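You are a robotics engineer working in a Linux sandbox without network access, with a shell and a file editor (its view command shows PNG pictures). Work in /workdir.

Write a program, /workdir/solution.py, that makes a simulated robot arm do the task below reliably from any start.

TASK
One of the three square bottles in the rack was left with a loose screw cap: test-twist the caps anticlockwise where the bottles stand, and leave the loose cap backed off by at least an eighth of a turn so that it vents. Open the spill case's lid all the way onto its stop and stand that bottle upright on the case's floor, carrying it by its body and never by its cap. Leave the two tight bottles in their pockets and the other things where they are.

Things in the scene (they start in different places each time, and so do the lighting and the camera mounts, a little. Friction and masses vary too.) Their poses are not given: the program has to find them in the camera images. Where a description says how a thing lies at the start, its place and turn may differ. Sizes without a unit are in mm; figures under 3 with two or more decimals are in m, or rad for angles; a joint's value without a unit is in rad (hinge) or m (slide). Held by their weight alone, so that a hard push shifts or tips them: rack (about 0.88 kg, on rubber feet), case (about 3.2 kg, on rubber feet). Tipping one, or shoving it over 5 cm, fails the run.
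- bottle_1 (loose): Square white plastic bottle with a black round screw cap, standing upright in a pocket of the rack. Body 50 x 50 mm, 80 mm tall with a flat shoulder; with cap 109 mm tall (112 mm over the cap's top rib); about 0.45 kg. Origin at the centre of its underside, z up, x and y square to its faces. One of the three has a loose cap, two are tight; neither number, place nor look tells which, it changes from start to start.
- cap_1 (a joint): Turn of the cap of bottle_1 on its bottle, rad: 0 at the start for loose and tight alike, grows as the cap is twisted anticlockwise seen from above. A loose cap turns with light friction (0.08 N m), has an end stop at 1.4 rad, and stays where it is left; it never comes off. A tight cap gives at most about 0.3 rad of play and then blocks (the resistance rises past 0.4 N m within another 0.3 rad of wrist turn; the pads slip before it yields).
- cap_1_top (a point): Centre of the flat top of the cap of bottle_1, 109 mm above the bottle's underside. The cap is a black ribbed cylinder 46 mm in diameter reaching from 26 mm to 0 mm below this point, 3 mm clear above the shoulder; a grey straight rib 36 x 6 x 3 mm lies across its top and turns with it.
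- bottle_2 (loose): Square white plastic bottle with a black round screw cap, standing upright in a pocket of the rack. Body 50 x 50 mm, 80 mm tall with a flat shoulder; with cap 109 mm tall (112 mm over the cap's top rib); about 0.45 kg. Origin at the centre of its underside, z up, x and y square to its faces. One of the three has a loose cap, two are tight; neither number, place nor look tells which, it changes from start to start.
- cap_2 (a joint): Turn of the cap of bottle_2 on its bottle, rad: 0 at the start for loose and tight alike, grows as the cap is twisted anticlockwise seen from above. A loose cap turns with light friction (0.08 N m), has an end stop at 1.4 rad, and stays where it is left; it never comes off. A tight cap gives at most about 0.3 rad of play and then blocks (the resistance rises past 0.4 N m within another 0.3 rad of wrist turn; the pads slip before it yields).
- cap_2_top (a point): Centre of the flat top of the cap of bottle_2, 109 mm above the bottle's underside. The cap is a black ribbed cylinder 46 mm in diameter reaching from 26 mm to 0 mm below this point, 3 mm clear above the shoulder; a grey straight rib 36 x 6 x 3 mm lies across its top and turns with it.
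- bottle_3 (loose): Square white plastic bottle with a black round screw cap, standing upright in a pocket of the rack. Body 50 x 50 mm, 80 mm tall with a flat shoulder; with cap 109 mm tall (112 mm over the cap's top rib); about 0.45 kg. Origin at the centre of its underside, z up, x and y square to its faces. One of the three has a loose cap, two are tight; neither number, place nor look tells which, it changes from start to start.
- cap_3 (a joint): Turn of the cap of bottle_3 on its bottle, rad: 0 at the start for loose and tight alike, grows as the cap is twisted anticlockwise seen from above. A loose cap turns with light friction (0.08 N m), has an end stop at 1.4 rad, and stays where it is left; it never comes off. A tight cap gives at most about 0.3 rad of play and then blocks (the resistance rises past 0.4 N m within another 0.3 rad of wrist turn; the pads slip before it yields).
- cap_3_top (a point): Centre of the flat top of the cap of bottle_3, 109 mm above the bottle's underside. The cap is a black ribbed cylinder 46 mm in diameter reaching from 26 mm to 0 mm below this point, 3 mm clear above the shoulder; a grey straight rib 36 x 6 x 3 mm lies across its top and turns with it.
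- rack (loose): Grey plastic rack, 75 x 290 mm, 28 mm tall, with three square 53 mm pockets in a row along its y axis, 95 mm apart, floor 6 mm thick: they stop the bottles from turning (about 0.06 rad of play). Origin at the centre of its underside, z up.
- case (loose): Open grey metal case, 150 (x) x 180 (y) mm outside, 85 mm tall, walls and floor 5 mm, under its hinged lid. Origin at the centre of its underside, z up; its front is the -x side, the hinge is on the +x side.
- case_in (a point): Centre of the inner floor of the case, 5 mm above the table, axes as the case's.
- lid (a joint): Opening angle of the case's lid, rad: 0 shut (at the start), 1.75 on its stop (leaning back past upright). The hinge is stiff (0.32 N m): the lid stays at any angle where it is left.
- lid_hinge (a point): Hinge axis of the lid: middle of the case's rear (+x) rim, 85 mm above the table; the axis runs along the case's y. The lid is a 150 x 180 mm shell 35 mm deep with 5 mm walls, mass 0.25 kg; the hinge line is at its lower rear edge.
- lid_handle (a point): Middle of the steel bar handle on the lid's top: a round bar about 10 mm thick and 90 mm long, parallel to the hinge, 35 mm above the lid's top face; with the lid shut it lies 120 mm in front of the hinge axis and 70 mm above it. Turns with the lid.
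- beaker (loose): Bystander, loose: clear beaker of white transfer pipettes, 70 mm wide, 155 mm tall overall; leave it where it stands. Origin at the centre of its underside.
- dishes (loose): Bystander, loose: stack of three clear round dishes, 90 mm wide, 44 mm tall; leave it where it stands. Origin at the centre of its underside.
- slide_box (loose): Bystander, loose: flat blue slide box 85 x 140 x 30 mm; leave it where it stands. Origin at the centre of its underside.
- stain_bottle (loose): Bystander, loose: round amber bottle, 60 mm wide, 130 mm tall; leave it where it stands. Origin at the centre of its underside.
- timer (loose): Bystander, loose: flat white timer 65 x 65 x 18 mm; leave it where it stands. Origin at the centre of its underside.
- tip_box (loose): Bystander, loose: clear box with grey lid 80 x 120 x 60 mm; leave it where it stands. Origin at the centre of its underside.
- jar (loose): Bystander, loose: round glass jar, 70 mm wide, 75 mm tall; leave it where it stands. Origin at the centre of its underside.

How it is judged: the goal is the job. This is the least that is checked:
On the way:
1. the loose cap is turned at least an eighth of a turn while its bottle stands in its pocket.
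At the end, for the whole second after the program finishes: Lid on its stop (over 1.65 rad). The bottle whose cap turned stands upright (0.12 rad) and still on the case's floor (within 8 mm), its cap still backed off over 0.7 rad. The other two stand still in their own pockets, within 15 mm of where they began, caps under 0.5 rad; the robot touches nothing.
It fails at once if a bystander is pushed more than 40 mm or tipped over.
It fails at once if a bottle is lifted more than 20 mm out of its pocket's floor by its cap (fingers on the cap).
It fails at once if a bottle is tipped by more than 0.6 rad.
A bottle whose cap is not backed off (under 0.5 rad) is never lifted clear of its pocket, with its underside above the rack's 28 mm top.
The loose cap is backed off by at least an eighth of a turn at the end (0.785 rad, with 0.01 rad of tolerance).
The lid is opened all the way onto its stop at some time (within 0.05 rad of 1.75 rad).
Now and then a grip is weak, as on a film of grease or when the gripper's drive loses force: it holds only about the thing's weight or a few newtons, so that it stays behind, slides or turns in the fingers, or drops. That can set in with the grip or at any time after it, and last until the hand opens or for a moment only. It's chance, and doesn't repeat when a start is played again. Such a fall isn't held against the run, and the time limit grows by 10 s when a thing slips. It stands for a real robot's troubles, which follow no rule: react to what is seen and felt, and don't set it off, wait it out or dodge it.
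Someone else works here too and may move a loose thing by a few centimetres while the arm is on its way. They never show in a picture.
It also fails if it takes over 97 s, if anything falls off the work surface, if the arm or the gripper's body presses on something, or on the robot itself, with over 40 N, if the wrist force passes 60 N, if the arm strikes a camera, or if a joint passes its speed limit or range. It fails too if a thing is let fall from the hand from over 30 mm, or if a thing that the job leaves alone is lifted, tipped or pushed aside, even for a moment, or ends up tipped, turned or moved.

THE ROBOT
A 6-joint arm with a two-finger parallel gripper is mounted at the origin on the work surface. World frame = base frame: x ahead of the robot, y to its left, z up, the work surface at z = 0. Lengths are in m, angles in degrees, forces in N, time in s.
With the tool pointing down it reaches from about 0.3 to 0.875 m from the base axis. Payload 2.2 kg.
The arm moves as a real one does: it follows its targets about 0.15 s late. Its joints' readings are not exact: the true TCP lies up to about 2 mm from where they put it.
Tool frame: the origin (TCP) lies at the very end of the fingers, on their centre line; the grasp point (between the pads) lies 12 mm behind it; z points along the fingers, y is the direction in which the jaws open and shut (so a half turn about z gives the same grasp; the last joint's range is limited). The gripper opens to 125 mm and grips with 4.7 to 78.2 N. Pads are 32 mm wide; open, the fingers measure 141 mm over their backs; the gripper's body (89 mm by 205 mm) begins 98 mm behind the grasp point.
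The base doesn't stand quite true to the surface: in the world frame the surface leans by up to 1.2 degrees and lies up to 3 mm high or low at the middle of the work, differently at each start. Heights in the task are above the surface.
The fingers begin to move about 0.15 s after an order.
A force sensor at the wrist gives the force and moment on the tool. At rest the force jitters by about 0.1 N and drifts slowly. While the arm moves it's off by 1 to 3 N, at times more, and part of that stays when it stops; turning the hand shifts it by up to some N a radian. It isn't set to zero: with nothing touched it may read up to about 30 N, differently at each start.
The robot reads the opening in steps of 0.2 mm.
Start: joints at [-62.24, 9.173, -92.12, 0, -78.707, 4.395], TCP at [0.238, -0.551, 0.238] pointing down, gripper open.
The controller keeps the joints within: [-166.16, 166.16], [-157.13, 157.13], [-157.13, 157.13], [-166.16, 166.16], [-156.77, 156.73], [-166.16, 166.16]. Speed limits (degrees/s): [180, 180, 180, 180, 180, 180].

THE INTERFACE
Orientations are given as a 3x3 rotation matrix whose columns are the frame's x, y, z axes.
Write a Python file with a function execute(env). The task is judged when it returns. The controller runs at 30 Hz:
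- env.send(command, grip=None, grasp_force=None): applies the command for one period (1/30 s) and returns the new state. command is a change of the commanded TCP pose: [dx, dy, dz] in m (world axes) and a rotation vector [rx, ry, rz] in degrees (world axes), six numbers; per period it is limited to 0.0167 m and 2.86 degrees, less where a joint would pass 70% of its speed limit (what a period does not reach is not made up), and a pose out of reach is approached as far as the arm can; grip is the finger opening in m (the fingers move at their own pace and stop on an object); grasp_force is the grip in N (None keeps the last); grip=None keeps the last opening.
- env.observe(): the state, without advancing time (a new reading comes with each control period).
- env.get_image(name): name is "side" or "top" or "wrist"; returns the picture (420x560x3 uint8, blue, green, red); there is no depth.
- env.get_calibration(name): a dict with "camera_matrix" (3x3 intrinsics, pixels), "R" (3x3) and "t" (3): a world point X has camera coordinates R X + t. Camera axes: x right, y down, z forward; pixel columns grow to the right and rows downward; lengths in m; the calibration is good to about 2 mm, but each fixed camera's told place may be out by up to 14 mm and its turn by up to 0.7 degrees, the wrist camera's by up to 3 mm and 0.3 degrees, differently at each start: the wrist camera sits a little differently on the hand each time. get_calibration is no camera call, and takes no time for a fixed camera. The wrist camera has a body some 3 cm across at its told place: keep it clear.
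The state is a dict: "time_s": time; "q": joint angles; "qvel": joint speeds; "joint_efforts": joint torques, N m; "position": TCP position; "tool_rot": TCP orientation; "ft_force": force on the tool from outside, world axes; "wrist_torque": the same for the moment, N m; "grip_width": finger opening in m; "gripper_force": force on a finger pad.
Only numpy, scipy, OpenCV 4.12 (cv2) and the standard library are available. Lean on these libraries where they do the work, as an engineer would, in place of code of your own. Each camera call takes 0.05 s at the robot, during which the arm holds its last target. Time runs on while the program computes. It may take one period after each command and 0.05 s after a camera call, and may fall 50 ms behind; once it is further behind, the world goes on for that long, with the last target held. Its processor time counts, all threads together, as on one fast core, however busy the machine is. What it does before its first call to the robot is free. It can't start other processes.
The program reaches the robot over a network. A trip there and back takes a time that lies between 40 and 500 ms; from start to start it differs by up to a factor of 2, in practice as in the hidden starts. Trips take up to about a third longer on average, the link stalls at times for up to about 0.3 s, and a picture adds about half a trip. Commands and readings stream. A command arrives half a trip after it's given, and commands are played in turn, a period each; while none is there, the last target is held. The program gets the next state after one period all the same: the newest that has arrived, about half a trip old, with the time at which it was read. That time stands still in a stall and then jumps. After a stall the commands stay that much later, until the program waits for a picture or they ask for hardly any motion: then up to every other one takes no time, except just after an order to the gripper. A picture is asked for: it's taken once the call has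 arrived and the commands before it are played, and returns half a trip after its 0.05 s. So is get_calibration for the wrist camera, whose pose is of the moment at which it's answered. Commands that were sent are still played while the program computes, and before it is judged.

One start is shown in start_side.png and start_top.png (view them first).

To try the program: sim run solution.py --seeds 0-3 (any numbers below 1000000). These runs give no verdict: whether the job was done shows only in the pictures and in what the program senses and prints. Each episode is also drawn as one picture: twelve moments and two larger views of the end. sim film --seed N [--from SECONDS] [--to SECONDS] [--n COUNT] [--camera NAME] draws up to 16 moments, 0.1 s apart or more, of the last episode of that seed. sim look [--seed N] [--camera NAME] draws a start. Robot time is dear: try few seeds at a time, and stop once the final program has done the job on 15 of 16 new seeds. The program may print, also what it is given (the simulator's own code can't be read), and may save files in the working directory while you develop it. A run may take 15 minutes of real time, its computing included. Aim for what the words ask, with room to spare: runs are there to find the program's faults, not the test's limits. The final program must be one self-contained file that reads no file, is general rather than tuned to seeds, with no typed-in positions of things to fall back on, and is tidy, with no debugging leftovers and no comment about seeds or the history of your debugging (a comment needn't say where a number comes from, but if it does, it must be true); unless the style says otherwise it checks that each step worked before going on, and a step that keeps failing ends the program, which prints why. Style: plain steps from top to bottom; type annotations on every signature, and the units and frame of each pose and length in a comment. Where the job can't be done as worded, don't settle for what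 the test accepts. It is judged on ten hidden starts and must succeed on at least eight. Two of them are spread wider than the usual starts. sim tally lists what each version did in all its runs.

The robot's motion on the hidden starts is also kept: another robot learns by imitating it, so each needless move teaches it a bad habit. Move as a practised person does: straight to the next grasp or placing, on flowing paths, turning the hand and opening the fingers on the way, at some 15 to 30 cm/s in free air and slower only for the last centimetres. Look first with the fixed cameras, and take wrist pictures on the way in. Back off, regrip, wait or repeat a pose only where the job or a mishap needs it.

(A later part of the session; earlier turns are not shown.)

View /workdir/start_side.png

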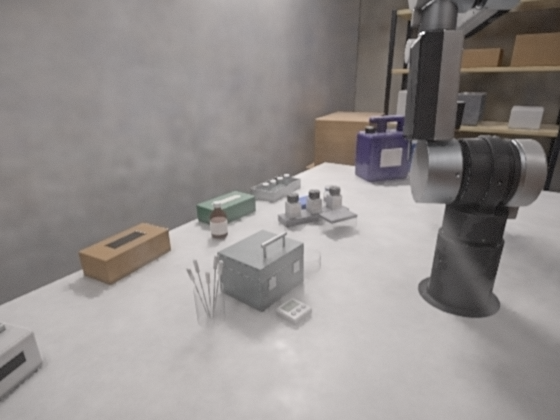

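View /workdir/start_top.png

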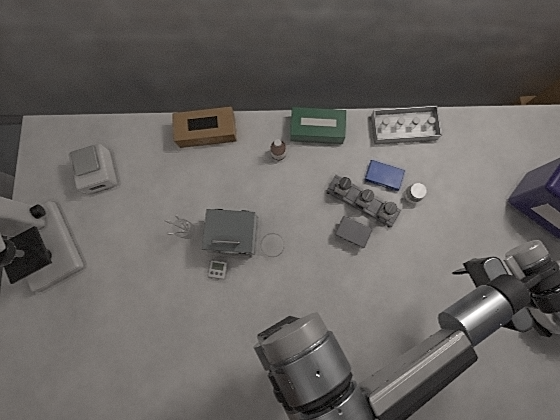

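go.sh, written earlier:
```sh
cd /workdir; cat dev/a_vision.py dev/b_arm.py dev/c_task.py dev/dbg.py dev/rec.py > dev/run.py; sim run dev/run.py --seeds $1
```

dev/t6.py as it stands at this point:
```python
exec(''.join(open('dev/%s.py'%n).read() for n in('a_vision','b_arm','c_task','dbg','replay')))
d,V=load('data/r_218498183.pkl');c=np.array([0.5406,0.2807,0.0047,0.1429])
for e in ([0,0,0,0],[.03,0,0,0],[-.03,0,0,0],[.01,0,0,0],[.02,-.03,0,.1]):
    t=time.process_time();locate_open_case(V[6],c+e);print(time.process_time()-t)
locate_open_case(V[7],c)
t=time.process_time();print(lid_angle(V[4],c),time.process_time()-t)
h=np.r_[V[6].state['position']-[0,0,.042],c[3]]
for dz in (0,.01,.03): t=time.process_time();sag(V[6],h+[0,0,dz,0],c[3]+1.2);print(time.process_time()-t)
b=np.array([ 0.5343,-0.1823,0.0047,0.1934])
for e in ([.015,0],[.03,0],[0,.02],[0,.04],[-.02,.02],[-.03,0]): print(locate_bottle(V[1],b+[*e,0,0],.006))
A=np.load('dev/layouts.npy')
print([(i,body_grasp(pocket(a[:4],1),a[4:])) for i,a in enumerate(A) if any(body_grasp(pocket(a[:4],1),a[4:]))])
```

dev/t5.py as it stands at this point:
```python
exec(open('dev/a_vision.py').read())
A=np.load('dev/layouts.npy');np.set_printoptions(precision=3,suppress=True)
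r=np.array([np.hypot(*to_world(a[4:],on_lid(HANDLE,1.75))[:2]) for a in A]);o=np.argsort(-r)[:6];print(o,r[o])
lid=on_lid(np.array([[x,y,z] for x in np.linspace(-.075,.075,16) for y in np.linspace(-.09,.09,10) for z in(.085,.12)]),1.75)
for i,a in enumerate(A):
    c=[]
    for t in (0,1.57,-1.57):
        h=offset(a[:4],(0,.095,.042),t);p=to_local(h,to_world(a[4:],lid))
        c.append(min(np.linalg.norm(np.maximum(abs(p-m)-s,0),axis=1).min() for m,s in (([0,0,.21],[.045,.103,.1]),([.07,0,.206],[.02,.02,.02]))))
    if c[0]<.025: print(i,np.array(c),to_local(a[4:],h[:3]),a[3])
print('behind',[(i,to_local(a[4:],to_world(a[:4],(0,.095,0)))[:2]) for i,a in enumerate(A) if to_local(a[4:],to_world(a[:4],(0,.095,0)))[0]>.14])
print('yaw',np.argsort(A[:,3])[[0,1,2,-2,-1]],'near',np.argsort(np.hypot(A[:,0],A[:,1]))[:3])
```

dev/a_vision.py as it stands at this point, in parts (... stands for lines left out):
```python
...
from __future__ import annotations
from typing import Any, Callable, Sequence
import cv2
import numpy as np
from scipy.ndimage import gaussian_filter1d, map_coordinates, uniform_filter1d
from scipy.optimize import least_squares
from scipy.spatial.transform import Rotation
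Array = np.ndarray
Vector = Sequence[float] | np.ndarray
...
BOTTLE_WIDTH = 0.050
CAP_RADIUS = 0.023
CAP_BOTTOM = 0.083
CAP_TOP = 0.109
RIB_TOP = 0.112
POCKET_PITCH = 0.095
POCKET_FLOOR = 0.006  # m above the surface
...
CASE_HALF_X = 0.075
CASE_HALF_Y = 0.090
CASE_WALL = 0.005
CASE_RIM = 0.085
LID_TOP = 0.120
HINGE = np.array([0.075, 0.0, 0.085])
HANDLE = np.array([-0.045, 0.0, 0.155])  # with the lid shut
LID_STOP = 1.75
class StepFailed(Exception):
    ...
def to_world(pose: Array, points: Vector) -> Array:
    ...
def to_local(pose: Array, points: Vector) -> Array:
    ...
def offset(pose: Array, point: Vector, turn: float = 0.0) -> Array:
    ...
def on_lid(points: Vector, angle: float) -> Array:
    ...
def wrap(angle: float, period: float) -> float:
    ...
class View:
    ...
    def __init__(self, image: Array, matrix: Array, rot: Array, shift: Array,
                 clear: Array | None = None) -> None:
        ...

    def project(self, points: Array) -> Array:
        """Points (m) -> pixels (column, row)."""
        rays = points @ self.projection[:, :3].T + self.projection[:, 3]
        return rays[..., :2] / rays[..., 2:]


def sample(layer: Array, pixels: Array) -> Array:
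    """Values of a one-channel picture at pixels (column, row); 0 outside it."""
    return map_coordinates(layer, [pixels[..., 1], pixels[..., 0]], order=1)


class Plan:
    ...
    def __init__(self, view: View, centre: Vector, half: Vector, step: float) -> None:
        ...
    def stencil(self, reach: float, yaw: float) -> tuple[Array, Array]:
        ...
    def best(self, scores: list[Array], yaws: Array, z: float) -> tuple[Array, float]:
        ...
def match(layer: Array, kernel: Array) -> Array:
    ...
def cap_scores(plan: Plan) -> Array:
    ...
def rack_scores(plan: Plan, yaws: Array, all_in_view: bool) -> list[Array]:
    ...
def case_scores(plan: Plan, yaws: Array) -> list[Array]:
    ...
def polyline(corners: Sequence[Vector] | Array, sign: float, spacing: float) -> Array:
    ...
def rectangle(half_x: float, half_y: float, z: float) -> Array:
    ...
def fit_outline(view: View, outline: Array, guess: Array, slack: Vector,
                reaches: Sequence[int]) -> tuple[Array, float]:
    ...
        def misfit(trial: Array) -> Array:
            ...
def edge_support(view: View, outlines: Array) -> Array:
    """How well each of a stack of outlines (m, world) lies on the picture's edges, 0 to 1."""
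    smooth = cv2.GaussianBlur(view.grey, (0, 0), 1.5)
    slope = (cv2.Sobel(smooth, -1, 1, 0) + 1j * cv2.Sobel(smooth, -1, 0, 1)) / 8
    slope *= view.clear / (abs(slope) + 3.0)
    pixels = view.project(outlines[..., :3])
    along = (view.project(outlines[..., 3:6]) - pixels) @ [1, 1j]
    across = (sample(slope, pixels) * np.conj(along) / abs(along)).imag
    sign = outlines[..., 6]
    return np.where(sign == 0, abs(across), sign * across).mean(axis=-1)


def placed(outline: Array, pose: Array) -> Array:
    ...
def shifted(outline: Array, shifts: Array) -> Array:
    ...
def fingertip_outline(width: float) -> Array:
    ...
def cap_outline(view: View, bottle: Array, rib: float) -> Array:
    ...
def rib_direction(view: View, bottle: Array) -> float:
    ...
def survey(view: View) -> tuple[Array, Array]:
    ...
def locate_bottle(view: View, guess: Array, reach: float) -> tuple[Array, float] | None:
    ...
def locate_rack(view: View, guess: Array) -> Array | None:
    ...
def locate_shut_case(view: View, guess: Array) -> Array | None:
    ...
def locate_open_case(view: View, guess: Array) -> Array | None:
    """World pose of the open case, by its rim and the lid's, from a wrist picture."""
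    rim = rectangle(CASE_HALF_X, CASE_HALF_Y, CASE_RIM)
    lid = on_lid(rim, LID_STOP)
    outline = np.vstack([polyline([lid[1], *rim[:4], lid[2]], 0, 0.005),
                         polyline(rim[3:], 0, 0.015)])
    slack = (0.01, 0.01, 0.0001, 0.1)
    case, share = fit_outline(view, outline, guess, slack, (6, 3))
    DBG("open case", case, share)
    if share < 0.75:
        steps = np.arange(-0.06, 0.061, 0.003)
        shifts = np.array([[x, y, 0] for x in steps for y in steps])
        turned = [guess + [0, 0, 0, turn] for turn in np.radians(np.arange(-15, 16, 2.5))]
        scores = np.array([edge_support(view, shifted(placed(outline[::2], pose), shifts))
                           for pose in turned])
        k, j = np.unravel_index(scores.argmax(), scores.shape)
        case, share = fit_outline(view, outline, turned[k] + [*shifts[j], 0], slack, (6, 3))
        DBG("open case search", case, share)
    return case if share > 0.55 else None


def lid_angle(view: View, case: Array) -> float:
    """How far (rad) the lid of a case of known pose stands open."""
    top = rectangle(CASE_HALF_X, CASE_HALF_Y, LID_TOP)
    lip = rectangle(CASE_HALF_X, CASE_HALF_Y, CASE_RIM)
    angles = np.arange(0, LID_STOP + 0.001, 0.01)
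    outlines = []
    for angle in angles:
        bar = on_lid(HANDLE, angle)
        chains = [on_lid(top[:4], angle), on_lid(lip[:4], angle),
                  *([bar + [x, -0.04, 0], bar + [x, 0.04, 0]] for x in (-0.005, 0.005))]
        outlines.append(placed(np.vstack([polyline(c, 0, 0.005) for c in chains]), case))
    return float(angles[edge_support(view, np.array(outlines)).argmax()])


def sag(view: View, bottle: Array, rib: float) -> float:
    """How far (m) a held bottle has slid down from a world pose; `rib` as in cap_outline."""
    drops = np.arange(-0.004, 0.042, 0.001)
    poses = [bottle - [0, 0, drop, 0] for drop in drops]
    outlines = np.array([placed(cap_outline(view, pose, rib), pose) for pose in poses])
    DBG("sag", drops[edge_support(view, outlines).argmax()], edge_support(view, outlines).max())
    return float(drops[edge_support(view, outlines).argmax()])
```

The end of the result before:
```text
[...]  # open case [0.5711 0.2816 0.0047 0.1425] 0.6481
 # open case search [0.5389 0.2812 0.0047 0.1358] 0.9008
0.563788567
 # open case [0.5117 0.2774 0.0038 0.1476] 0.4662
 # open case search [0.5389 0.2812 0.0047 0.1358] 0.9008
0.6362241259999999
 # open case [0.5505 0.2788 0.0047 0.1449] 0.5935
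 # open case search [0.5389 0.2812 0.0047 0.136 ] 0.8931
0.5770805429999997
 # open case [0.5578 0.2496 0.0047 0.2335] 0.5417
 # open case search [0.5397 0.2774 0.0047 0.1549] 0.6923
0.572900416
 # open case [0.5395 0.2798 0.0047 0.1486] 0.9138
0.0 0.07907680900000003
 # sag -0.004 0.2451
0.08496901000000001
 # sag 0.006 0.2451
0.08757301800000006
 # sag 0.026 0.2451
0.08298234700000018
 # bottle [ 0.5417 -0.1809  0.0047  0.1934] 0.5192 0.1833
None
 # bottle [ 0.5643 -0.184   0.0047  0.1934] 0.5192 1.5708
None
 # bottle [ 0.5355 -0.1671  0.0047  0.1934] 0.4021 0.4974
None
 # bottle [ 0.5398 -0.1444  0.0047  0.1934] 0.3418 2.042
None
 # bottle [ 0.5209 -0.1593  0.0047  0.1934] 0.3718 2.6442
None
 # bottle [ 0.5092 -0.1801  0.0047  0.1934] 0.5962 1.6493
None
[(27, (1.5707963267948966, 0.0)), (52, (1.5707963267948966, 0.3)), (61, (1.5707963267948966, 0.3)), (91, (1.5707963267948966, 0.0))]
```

```bash
cd /workdir; cat > dev/t6.py <<'E'
exec(''.join(open('dev/%s.py'%n).read() for n in('a_vision','b_arm','c_task','dbg','replay')))
d,V=load('data/r_218498183.pkl');c=np.array([0.5406,0.2807,0.0047,0.1429]);v=V[6]
h=np.r_[v.state['position']-[0,0,.042],c[3]]
o=cap_outline(v,h,c[3]+1.2)
p,s=fit_outline(v,o,h,(.003,.003,.01,.1),(8,4,2));print(p-h,s)
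c=locate_open_case(v,c)
rim = rectangle(CASE_HALF_X, CASE_HALF_Y, CASE_RIM);lid = on_lid(rim, LID_STOP)
big=cv2.resize((255*(v.image/255)**.6).astype(np.uint8),None,fx=3,fy=3,interpolation=cv2.INTER_CUBIC)
for P,col in ((placed(o,h),(0,0,255)),(placed(o,p),(0,255,0)),(placed(polyline([lid[1], *rim[:4], lid[2]],0,.005),c),(255,0,0)),(placed(polyline(rectangle(.025,.025,.08),0,.003),h),(0,0,255))):
    for q in v.project(P[:,:3]): cv2.circle(big,tuple((q*3+1).round().astype(int).tolist()),2,col,-1)
cv2.imwrite('m.png',big)
E
python3 dev/t6.py
```

View /workdir/m.png

```text
 # mount [-0.0016  0.0014  0.0009  0.0037] 1.0
[-0.0026 -0.0007 -0.0005 -0.0357] 0.972972972972973
 # open case [0.5389 0.2812 0.0047 0.1358] 0.9008
```

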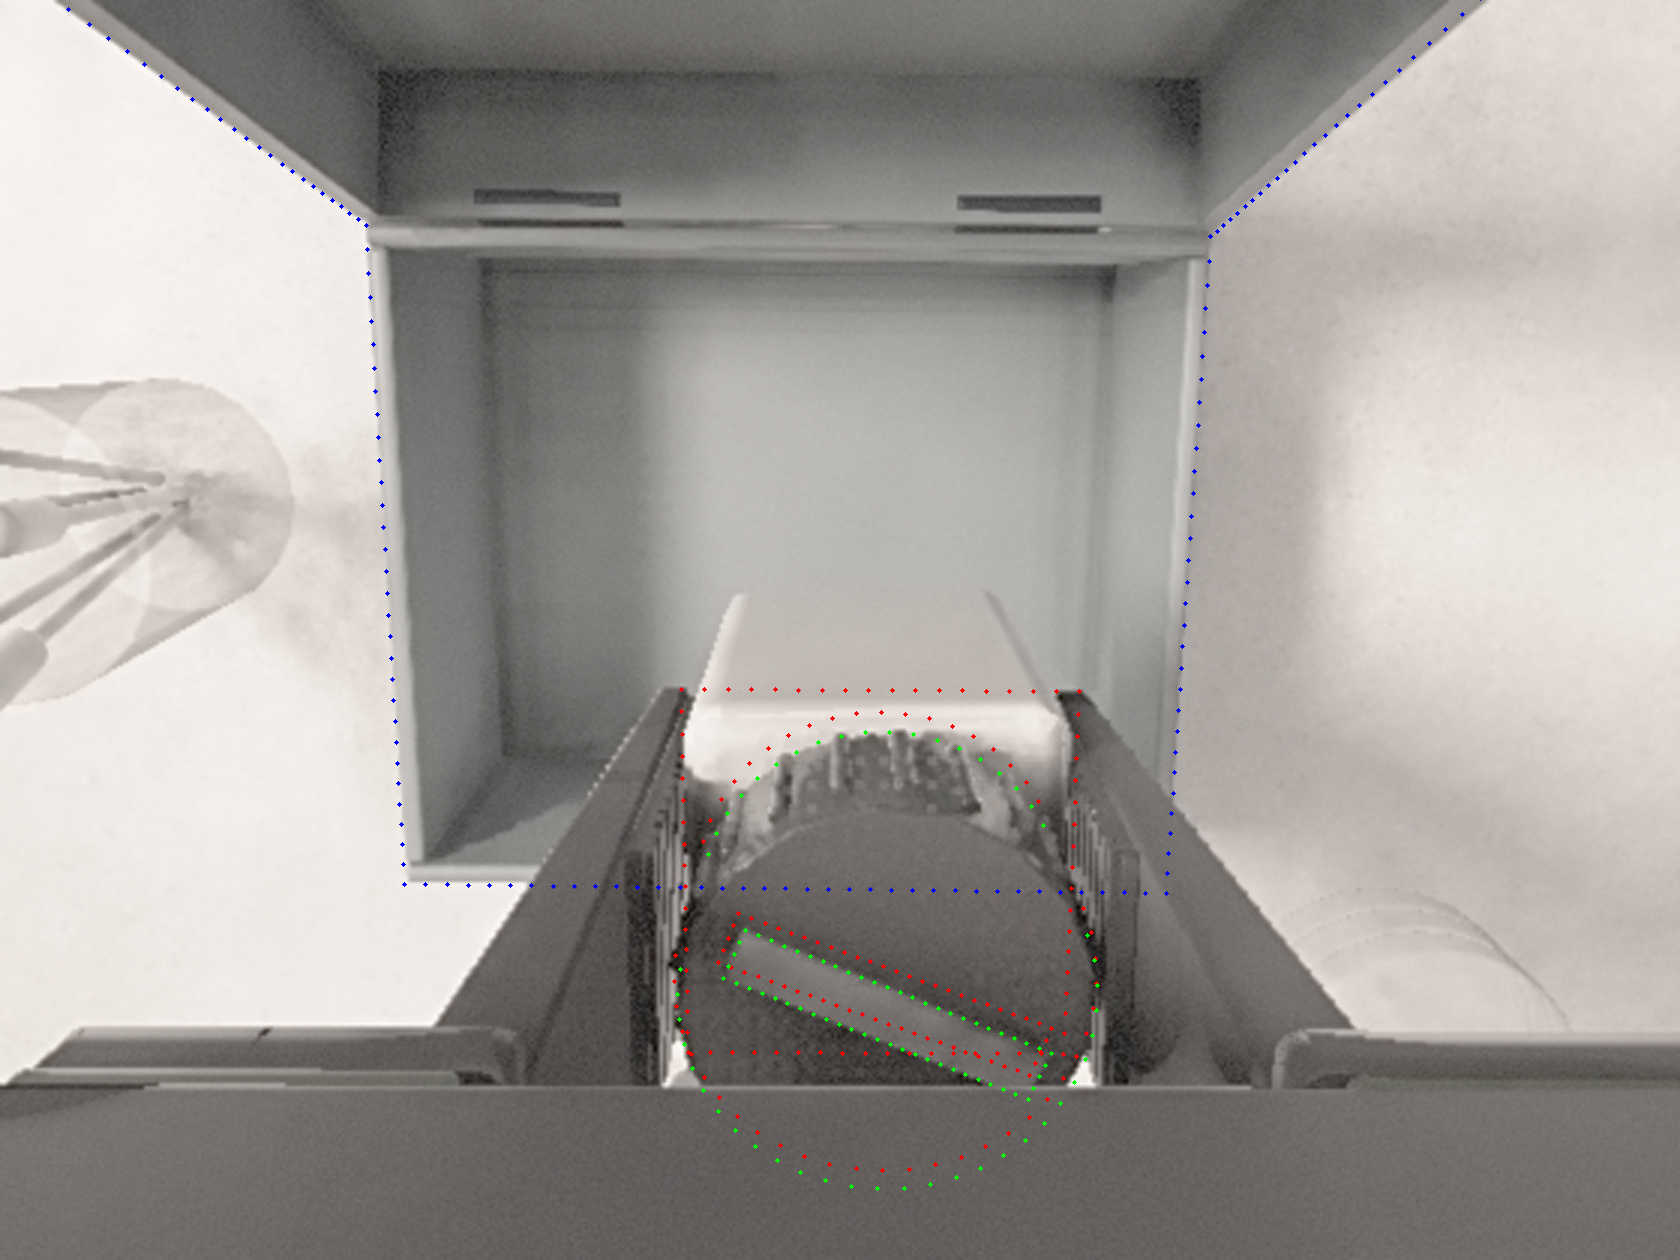

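```bash
cd /workdir; python3 - <<'E'
s=open('dev/a_vision.py').read()
a=s.index("    slack = (0.01, 0.01, 0.0001, 0.1)");b=s.index("def lid_angle")
s=s[:a]+'''    steps = np.arange(-0.056, 0.057, 0.004)
    shifts = np.array([[x, y, 0] for x in steps for y in steps])
    turned = [guess + [0, 0, 0, turn] for turn in np.radians(np.arange(-12, 13, 3))]
    scores = edge_support(view, np.array([shifted(placed(outline[::3], pose), shifts)
                                          for pose in turned]))
    starts = [turned[k] + [*shifts[scores[k].argmax()], 0]
              for k in np.argsort(-scores.max(axis=1))[:2]]
    case, share = max((fit_outline(view, outline, start, (0.01, 0.01, 0.0001, 0.1), (8, 3))
                       for start in (guess, *starts)), key=lambda fit: fit[1])
    DBG("open case", case, share)
    return case if share > 0.55 else None


'''+s[b:]
a=s.index("    drops = np.arange(-0.004")
s=s[:a]+'''    outline = cap_outline(view, bottle, rib)
    along_pads = (view.eye - bottle[:3]) * [1, 1, 0]
    along_pads /= np.linalg.norm(along_pads)
    shifts = np.array([x * along_pads - [0, 0, drop] for x in np.arange(-0.008, 0.0081, 0.001)
                       for drop in np.arange(-0.004, 0.042, 0.002)])
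    shift = shifts[edge_support(view, shifted(placed(outline, bottle), shifts)).argmax()]
    seen, share = fit_outline(view, outline, bottle + [*shift, 0], (0.003, 0.003, 0.005, 0.1), (8, 4, 2))
    DBG("sag", shift, seen - bottle, share)
    return max(0.0, float(bottle[2] - seen[2]))
'''
s=s.replace("    across = (sample(slope, pixels) * np.conj(along) / abs(along)).imag","    across = (sample(slope, pixels, order=0) * np.conj(along) / abs(along)).imag")
s=s.replace("def sample(layer: Array, pixels: Array) -> Array:","def sample(layer: Array, pixels: Array, order: int = 1) -> Array:").replace("pixels[..., 0]], order=1)","pixels[..., 0]], order=order)")
open('dev/a_vision.py','w').write(s)
E
cat > dev/t6.py <<'E'
exec(''.join(open('dev/%s.py'%n).read() for n in('a_vision','b_arm','c_task','dbg','replay')))
d,V=load('data/r_218498183.pkl');c=np.array([0.5406,0.2807,0.0047,0.1429])
for e in ([0,0,0,0],[.03,0,0,0],[-.03,0,0,0],[.01,0,0,0],[.02,-.03,0,.1]):
    t=time.process_time();locate_open_case(V[6],c+e);print(time.process_time()-t)
h=np.r_[V[6].state['position']-[0,0,.042],c[3]]
for dz in (0,.01,.03): t=time.process_time();sag(V[6],h+[0,0,dz,0],c[3]+1.2);print(time.process_time()-t)
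E
python3 dev/t6.py; bash dev/go.sh 3-5;  python3 dev/plot.py $(ls -t data/r_* | head -1)
```

View /workdir/m2.png

```text
 # mount [-0.0016  0.0014  0.0009  0.0037] 1.0
 # open case [0.5389 0.2812 0.0047 0.1361] 0.8779
0.21330823100000007
 # open case [0.5389 0.2812 0.0047 0.1359] 0.9008
0.15026863199999996
 # open case [0.5389 0.2812 0.0047 0.1359] 0.9008
0.1662079700000001
 # open case [0.5389 0.2812 0.0047 0.1359] 0.9008
0.1646329740000001
 # open case [ 0.5379  0.2793 -0.0025  0.144 ] 0.8561
0.15715060800000002
 # sag [-0.0029 -0.0006 -0.002 ] [-0.0026 -0.0007 -0.0005 -0.0344] 0.9459
0.03217260000000022
 # sag [-0.0029 -0.0006 -0.012 ] [-0.0026 -0.0007 -0.0105 -0.0344] 0.9459
0.03296486000000032
 # sag [-0.0029 -0.0006 -0.032 ] [-0.0026 -0.0007 -0.0305 -0.0344] 0.9459
0.034462970000000315
seed 3: ran (30.09 s, 0.48 s of it while the program computed)
  peaks (forces smoothed over 0.04 s; joint_speed as a share of its limit): {'wrist_N': 16.06, 'joint_speed': 0.46}
  printed:
     # survey [ 0.528  -0.176   0.006   0.4712] 1.1712 [ 0.504   0.128   0.     -0.1396] 0.572
     # mount [ 0.0006  0.0007 -0.0008 -0.0021] 1.0
     # rack [ 0.5261 -0.1677  0.0044  0.4738] 0.7113 0.9565
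     # bottle [ 0.5694 -0.2523  0.0044  0.4738] 0.9615 0.4712
     # cap grip 4.4417 0.0463 11.0031
     # blocked True 0.4817
    Cap 1 from the right is tight.
     # bottle [ 0.526  -0.1672  0.0044  0.4738] 0.9904 0.4712
     # cap grip 8.1917 0.0463 10.9964
     # blocked False 1.2
     # bottle [ 0.5267 -0.1679  0.0043  0.4738] 0.9519 1.6755
    Cap 2 from the right is loose: backed off by 1.20 rad.
     # case [ 0.5034  0.135  -0.0018 -0.119 ] 0.4213 0.9448
     # swing 17.7667 True 0.0106 [-0.0024  0.0016 -0.0146] 2.7363 7.9939
    The lid is on its stop.
     # bottle [ 0.5261 -0.1675  0.0044  0.4738] 1.0 1.6755
     # body 22.6083 0.0514 19.3166 (0.0, 0.0)
     # sag [-0.002   0.0001 -0.002 ] [-0.0021  0.0004 -0.0015 -0.0713] 0.9333
     # open case [ 0.5014  0.1367 -0.0018 -0.1261] 0.7656
     # down 27.1083 True 0.0015
     # bottle [ 0.4856  0.1237  0.0032 -0.1261] 0.9423 1.021
    The bottle stands in the case.
    LOG /workdir/data/r_219352134.pkl
seed 4: ran (34.23 s, 0.62 s of it while the program computed)
  peaks (forces smoothed over 0.04 s; joint_speed as a share of its limit): {'wrist_N': 12.55, 'joint_speed': 0.51}
  printed:
     # survey [ 0.524  -0.124   0.006  -0.1047] 1.081 [ 0.564   0.156   0.     -0.1396] 0.523
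     # mount [ 0.0013  0.0008  0.0027 -0.0025] 1.0
     # rack [ 0.5343 -0.1327  0.011  -0.126 ] 0.7615 0.9794
     # bottle [ 0.5223 -0.227   0.011  -0.126 ] 0.9802 3.0107
     # cap grip 4.7833 0.0463 10.9989
     # blocked True 0.595
    Cap 1 from the right is tight.
     # bottle [ 0.5335 -0.1321  0.011  -0.126 ] 0.9808 3.0107
     # cap grip 8.9 0.0463 10.9926
     # blocked True 0.4817
    Cap 2 from the right is tight.
     # bottle [ 0.5462 -0.038   0.011  -0.126 ] 0.9135 3.0107
     # cap grip 12.625 0.0463 10.993
     # blocked False 1.2
     # bottle [ 0.5465 -0.0381  0.011  -0.126 ] 0.9038 1.0734
    Cap 3 from the right is loose: backed off by 1.20 rad.
     # case [ 0.5718  0.1523  0.0035 -0.0925] 0.4382 0.9587
     # swing 21.9417 True 0.0108 [ 0.0009  0.0008 -0.0163] 3.1311 8.076
    The lid is on its stop.
     # bottle [ 0.5462 -0.0378  0.011  -0.126 ] 0.9808 1.0734
     # body 26.7167 0.0506 19.6189 (0.0, 0.0)
     # sag [-0.002   0.0001 -0.004 ] [-0.0019  0.0007 -0.0036 -0.0519] 0.9455
     # open case [ 0.5722  0.1526  0.0035 -0.0933] 0.8682
     # down 31.0917 True -0.0024
     # bottle [ 0.5573  0.1399  0.0085 -0.0933] 0.8846 1.0734
    The bottle stands in the case.
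    LOG /workdir/data/r_219364499.pkl
seed 5: ran (34.2 s, 0.5 s of it while the program computed)
  peaks (forces smoothed over 0.04 s; joint_speed as a share of its limit): {'wrist_N': 16.16, 'joint_speed': 0.51}
  printed:
     # survey [ 0.572  -0.048   0.006   0.4712] 1.1226 [0.556 0.216 0.    0.   ] 0.5993
     # mount [0.0028 0.0015 0.0016 0.002 ] 1.0
     # rack [ 0.5759 -0.0463  0.0064  0.4705] 0.6093 0.9386
     # bottle [ 0.619  -0.1308  0.0064  0.4705] 0.9808 0.4712
     # cap grip 5.0917 0.0461 11.0043
     # blocked True 0.5383
    Cap 1 from the right is tight.
     # bottle [ 0.5759 -0.0459  0.0063  0.4705] 0.9519 0.4712
     # cap grip 9.0417 0.0463 11.0016
     # blocked True 0.595
    Cap 2 from the right is tight.
     # bottle [0.5323 0.0384 0.0064 0.4705] 0.9615 0.4712
     # cap grip 13.175 0.0463 11.0027
     # blocked False 1.2
     # bottle [0.5325 0.0379 0.0064 0.4705] 0.9038 1.6493
    Cap 3 from the right is loose: backed off by 1.18 rad.
     # case [ 0.5543  0.2193  0.004  -0.0292] 0.5865 0.993
     # swing 22.1917 True 0.0106 [-0.0002  0.0012 -0.015 ] 2.5496 8.0148
    The lid is on its stop.
     # bottle [0.532  0.0383 0.0064 0.4705] 0.9808 1.6493
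     # body 26.8 0.051 19.4438 (0.0, 0.0)
     # sag [-0.003  -0.0001 -0.004 ] [-0.0008 -0.0008  0.0008 -0.0041] 0.9818
     # open case [ 0.5534  0.2207  0.004  -0.0356] 0.848
     # down 31.1 True 0.0
     # bottle [ 0.5391  0.2062  0.009  -0.0356] 0.8558 1.1257
    The bottle stands in the case.
    LOG /workdir/data/r_219362547.pkl
seed 3 drawn, picture: /workdir/pics/film_9_3.png
seed 4 drawn, picture: /workdir/pics/film_9_4.png
seed 5 drawn, picture: /workdir/pics/film_9_5.png
3 run
```

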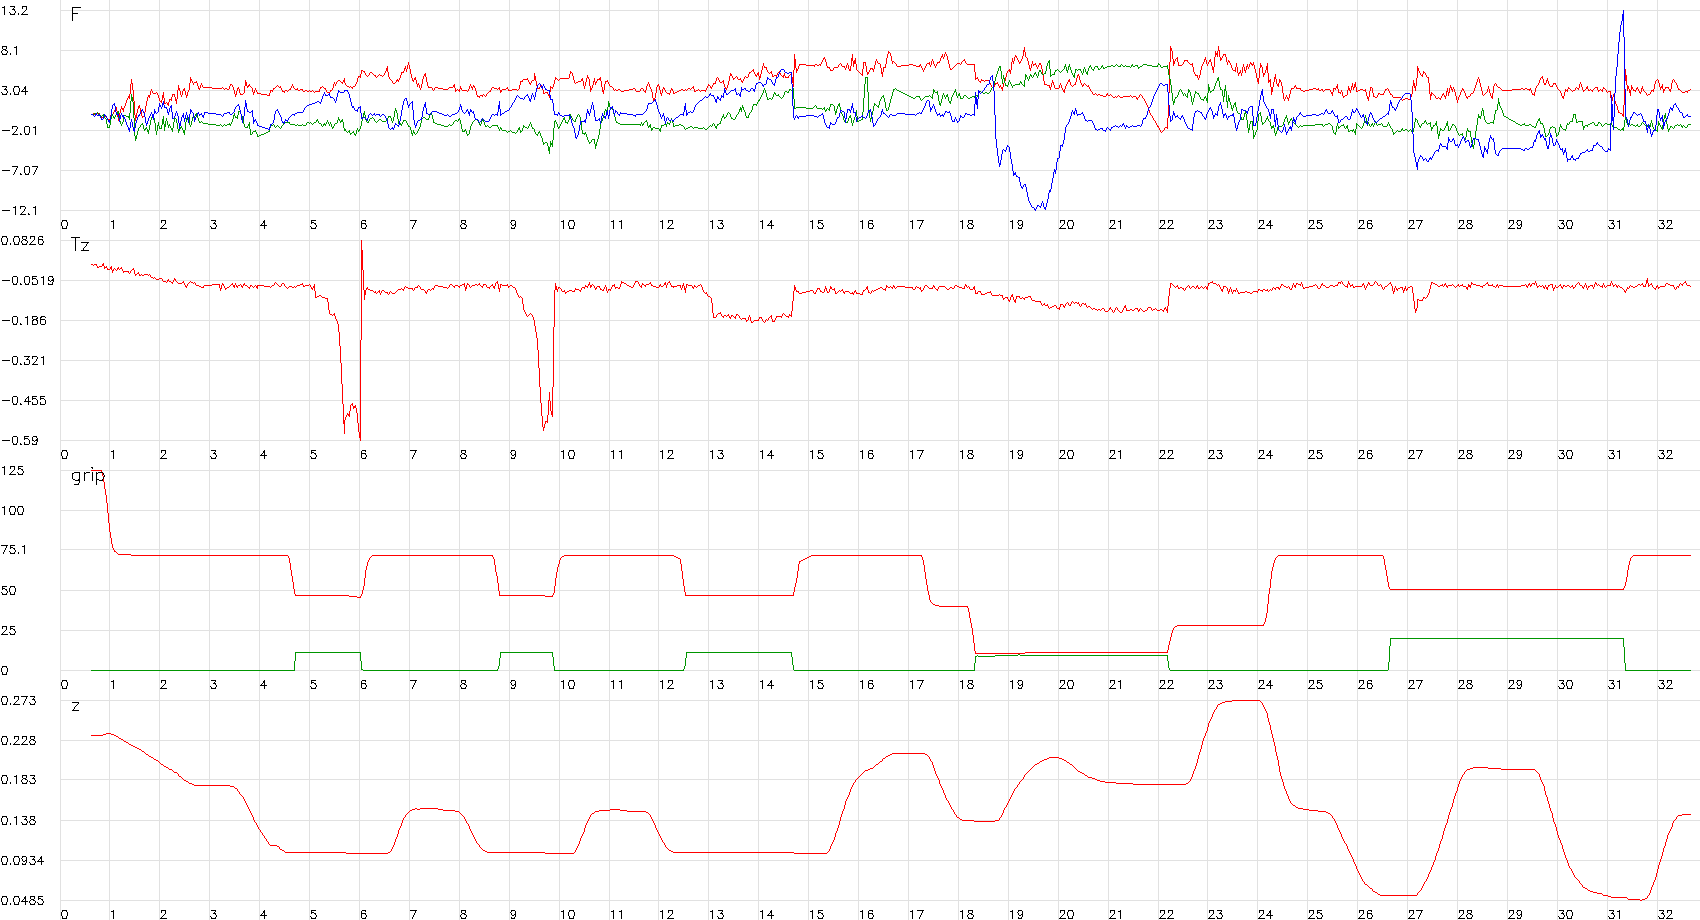

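```bash
cd /workdir; cat > dev/t7.py <<'E'
import pickle,sys,numpy as np
from scipy.spatial.transform import Rotation as Ro
np.set_printoptions(precision=1,suppress=True,linewidth=200)
d=pickle.load(open(sys.argv[1],'rb'));p=np.array([.2378,-.5512,.2385])
for i,(c,g,F,s) in enumerate(d['log']):
    p=p+c[:3]
    if float(sys.argv[2])<s['time_s']<float(sys.argv[3]) and i%int(sys.argv[4])==0: print(s['time_s'],p*1000,(s['position']-p)*1000,Ro.from_matrix(s['tool_rot']).as_euler('ZYX',degrees=True),s['ft_force'],round(s['grip_width']*1000,1),round(s['gripper_force'],1))
E
python3 dev/t7.py data/r_219352134.pkl 20.3 24.5 3
```

View /workdir/pics/film_9_5.png

```text
20.375 [ 526.4 -167.4  142.1] [25.9 49.5 57.7] [ 37.   -0.1 179.9] [ 0.7 -1.1 -0. ] 71.9 0.0
20.475 [ 526.4 -167.4  141.2] [16.1 29.8 42.2] [ 33.1  -0.1 179.9] [ 1.2 -1.3  1.3] 71.9 0.0
20.575 [ 526.4 -167.4  141.2] [ 7.9 13.5 27. ] [ 30.   -0.1 179.9] [ 0.8 -2.3  0. ] 71.9 0.0
20.675 [ 526.4 -167.4  141.2] [ 2.8  4.3 13. ] [ 28.2  -0.1 179.9] [ 0.1 -2.5 -0.6] 71.9 0.0
20.775 [ 526.4 -167.4  141.2] [0.4 1.5 4.4] [  27.5    0.  -180. ] [ 0.4 -1.1 -1.3] 71.9 0.0
21.0667 [ 526.4 -167.4  140.6] [1.1 1.  1.6] [ 27.3  -0.1 180. ] [ 1.3 -0.2 -0.1] 71.9 0.0
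21.1667 [ 526.4 -167.3  136.5] [0.8 0.7 5.3] [ 27.3  -0.1 180. ] [ 1.5 -0.3  0.4] 71.9 0.0
21.275 [ 526.4 -167.2  127.4] [ 0.9  0.4 13.2] [ 27.3  -0.1 180. ] [ 1.5 -0.1  0.5] 71.9 0.0
21.375 [ 526.4 -167.2  115.6] [ 1.2  0.2 21.1] [ 27.2  -0.1 179.9] [ 0.8 -0.3  1.2] 71.9 0.0
21.4667 [ 526.4 -167.2  103.6] [ 1.   0.2 25.3] [ 27.2  -0.1 179.9] [1.5 0.8 1.2] 71.9 0.0
21.575 [ 526.4 -167.2   91.6] [ 0.1  0.4 24.7] [  27.2    0.  -180. ] [0.7 0.3 0.6] 71.9 0.0
21.675 [ 526.4 -167.2   79.6] [-0.2  0.5 24.7] [  27.2    0.  -179.9] [ 0.7 -0.3  0.9] 71.9 0.0
21.7667 [ 526.4 -167.2   67.6] [ 0.   0.4 25.9] [  27.2    0.  -180. ] [2.  0.1 0.6] 71.9 0.0
21.875 [ 526.4 -167.2   56.5] [ 0.2  0.3 24.2] [  27.2    0.  -180. ] [ 2.3 -0.1  0.6] 71.9 0.0
21.9667 [ 526.4 -167.2   49.1] [ 0.2  0.3 20.8] [  27.2    0.  -180. ] [1.2 0.5 0.2] 71.9 0.0
22.075 [ 526.4 -167.2   46.4] [-0.1  0.4 11.5] [  27.2    0.  -180. ] [ 1.7  0.  -0.7] 71.9 0.0
22.175 [ 526.4 -167.2   46.2] [-0.6  0.5  4.1] [  27.2    0.1 -179.9] [ 1.2 -0.5 -0.4] 71.9 0.0
22.275 [ 526.4 -167.2   46.2] [-0.2  0.4  1.1] [  27.2    0.  -180. ] [ 1.1 -0.2 -0. ] 71.9 0.0
22.3667 [ 526.4 -167.2   46.2] [0.5 0.3 0.8] [ 27.2  -0.  180. ] [1.3 0.1 0.2] 71.9 0.0
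22.4667 [ 526.4 -167.2   46.2] [0.8 0.2 0.8] [ 27.2  -0.1 180. ] [ 1.3 -0.1  0.5] 55.8 0.0
22.5667 [ 526.4 -167.2   46.2] [0.8 0.1 0.8] [ 27.2  -0.1 179.9] [ 1.3 -0.4  1.2] 51.4 19.3
22.6667 [ 526.4 -167.2   46.5] [0.8 0.1 0.5] [ 27.2  -0.1 179.9] [ 1.3 -0.3  2.7] 51.4 19.3
22.7667 [ 526.4 -167.2   48.9] [ 0.9  0.1 -1.9] [ 27.2  -0.1 179.9] [ 1.3 -0.2  3.3] 51.4 19.3
22.8667 [ 526.4 -167.2   54.5] [ 0.9  0.1 -7.8] [ 27.2  -0.1 179.9] [ 1.5 -0.4  1.4] 49.8 20.0
22.975 [ 526.4 -167.2   62.5] [ -0.3   0.6 -15.4] [  27.2    0.  -179.9] [ 3.1 -0.6 -5.3] 49.8 20.0
23.0667 [ 526.4 -167.2   73. ] [ -1.8   0.3 -22.5] [  27.2    0.1 -179.9] [ 3.8 -2.9 -8.2] 50.0 20.0
23.1667 [ 526.4 -167.2   87.6] [ -1.7   0.4 -28.5] [  27.2    0.1 -179.9] [ 3.1 -3.8 -6.1] 50.0 20.0
23.2667 [ 526.4 -167.2  105. ] [ -1.4   0.6 -34.7] [  27.2    0.1 -179.9] [ 2.8 -2.3 -6.3] 50.0 20.0
23.3667 [ 526.4 -167.2  123. ] [ -2.4   1.8 -39. ] [  27.2    0.2 -179.7] [ 1.9 -0.  -5.7] 50.0 20.0
23.475 [ 526.4 -167.2  141. ] [ -0.8   1.2 -38.1] [  27.2    0.  -179.8] [ 2.4 -0.4 -5.1] 50.0 20.0
23.5667 [ 526.4 -167.2  159. ] [ -0.5   1.1 -39.6] [  27.2   -0.  -179.9] [ 2.4  0.2 -5.6] 50.0 20.0
23.675 [ 526.1 -165.2  175.6] [ -0.3  -0.7 -37. ] [  27.2   -0.  -179.8] [ 0.9  0.  -5. ] 50.0 20.0
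23.7667 [ 524.5 -154.7  186.8] [  1.2 -11.3 -31.7] [  27.1   -0.  -179.9] [ 2.4 -0.4 -5.2] 50.0 20.0
23.8667 [ 521.1 -133.2  190.7] [  4.5 -31.7 -18.9] [  26.6   -0.1 -179.9] [ 2.1 -0.7 -3.8] 50.0 20.0
23.975 [ 517.  -106.1  190.9] [  7.9 -48.5  -6.1] [ 25.1  -0.1 180. ] [ 0.8 -2.3 -4.1] 50.0 20.0
24.075 [512.7 -78.4 190.8] [ 10.8 -56.9   0.7] [ 22.6  -0.3 179.9] [ 3.3 -0.6 -4.7] 50.0 20.0
24.1667 [508.5 -50.7 190.7] [ 10.9 -60.9   2. ] [ 19.9  -0.2 180. ] [ 2.1 -1.  -5.1] 50.0 20.0
24.2583 [504.5 -23.  190.6] [ 10.5 -63.5   2.2] [  16.9   -0.2 -180. ] [ 1.8  1.  -5.6] 50.0 20.0
24.375 [501.    4.7 190.5] [  9.4 -59.    2.5] [  12.9   -0.2 -179.9] [ 2.9 -0.6 -5.2] 50.0 20.0
24.4667 [497.7  32.6 190.3] [  9.1 -61.3   2.5] [   9.9   -0.2 -179.9] [ 0.2  0.2 -4.4] 50.0 20.0
```

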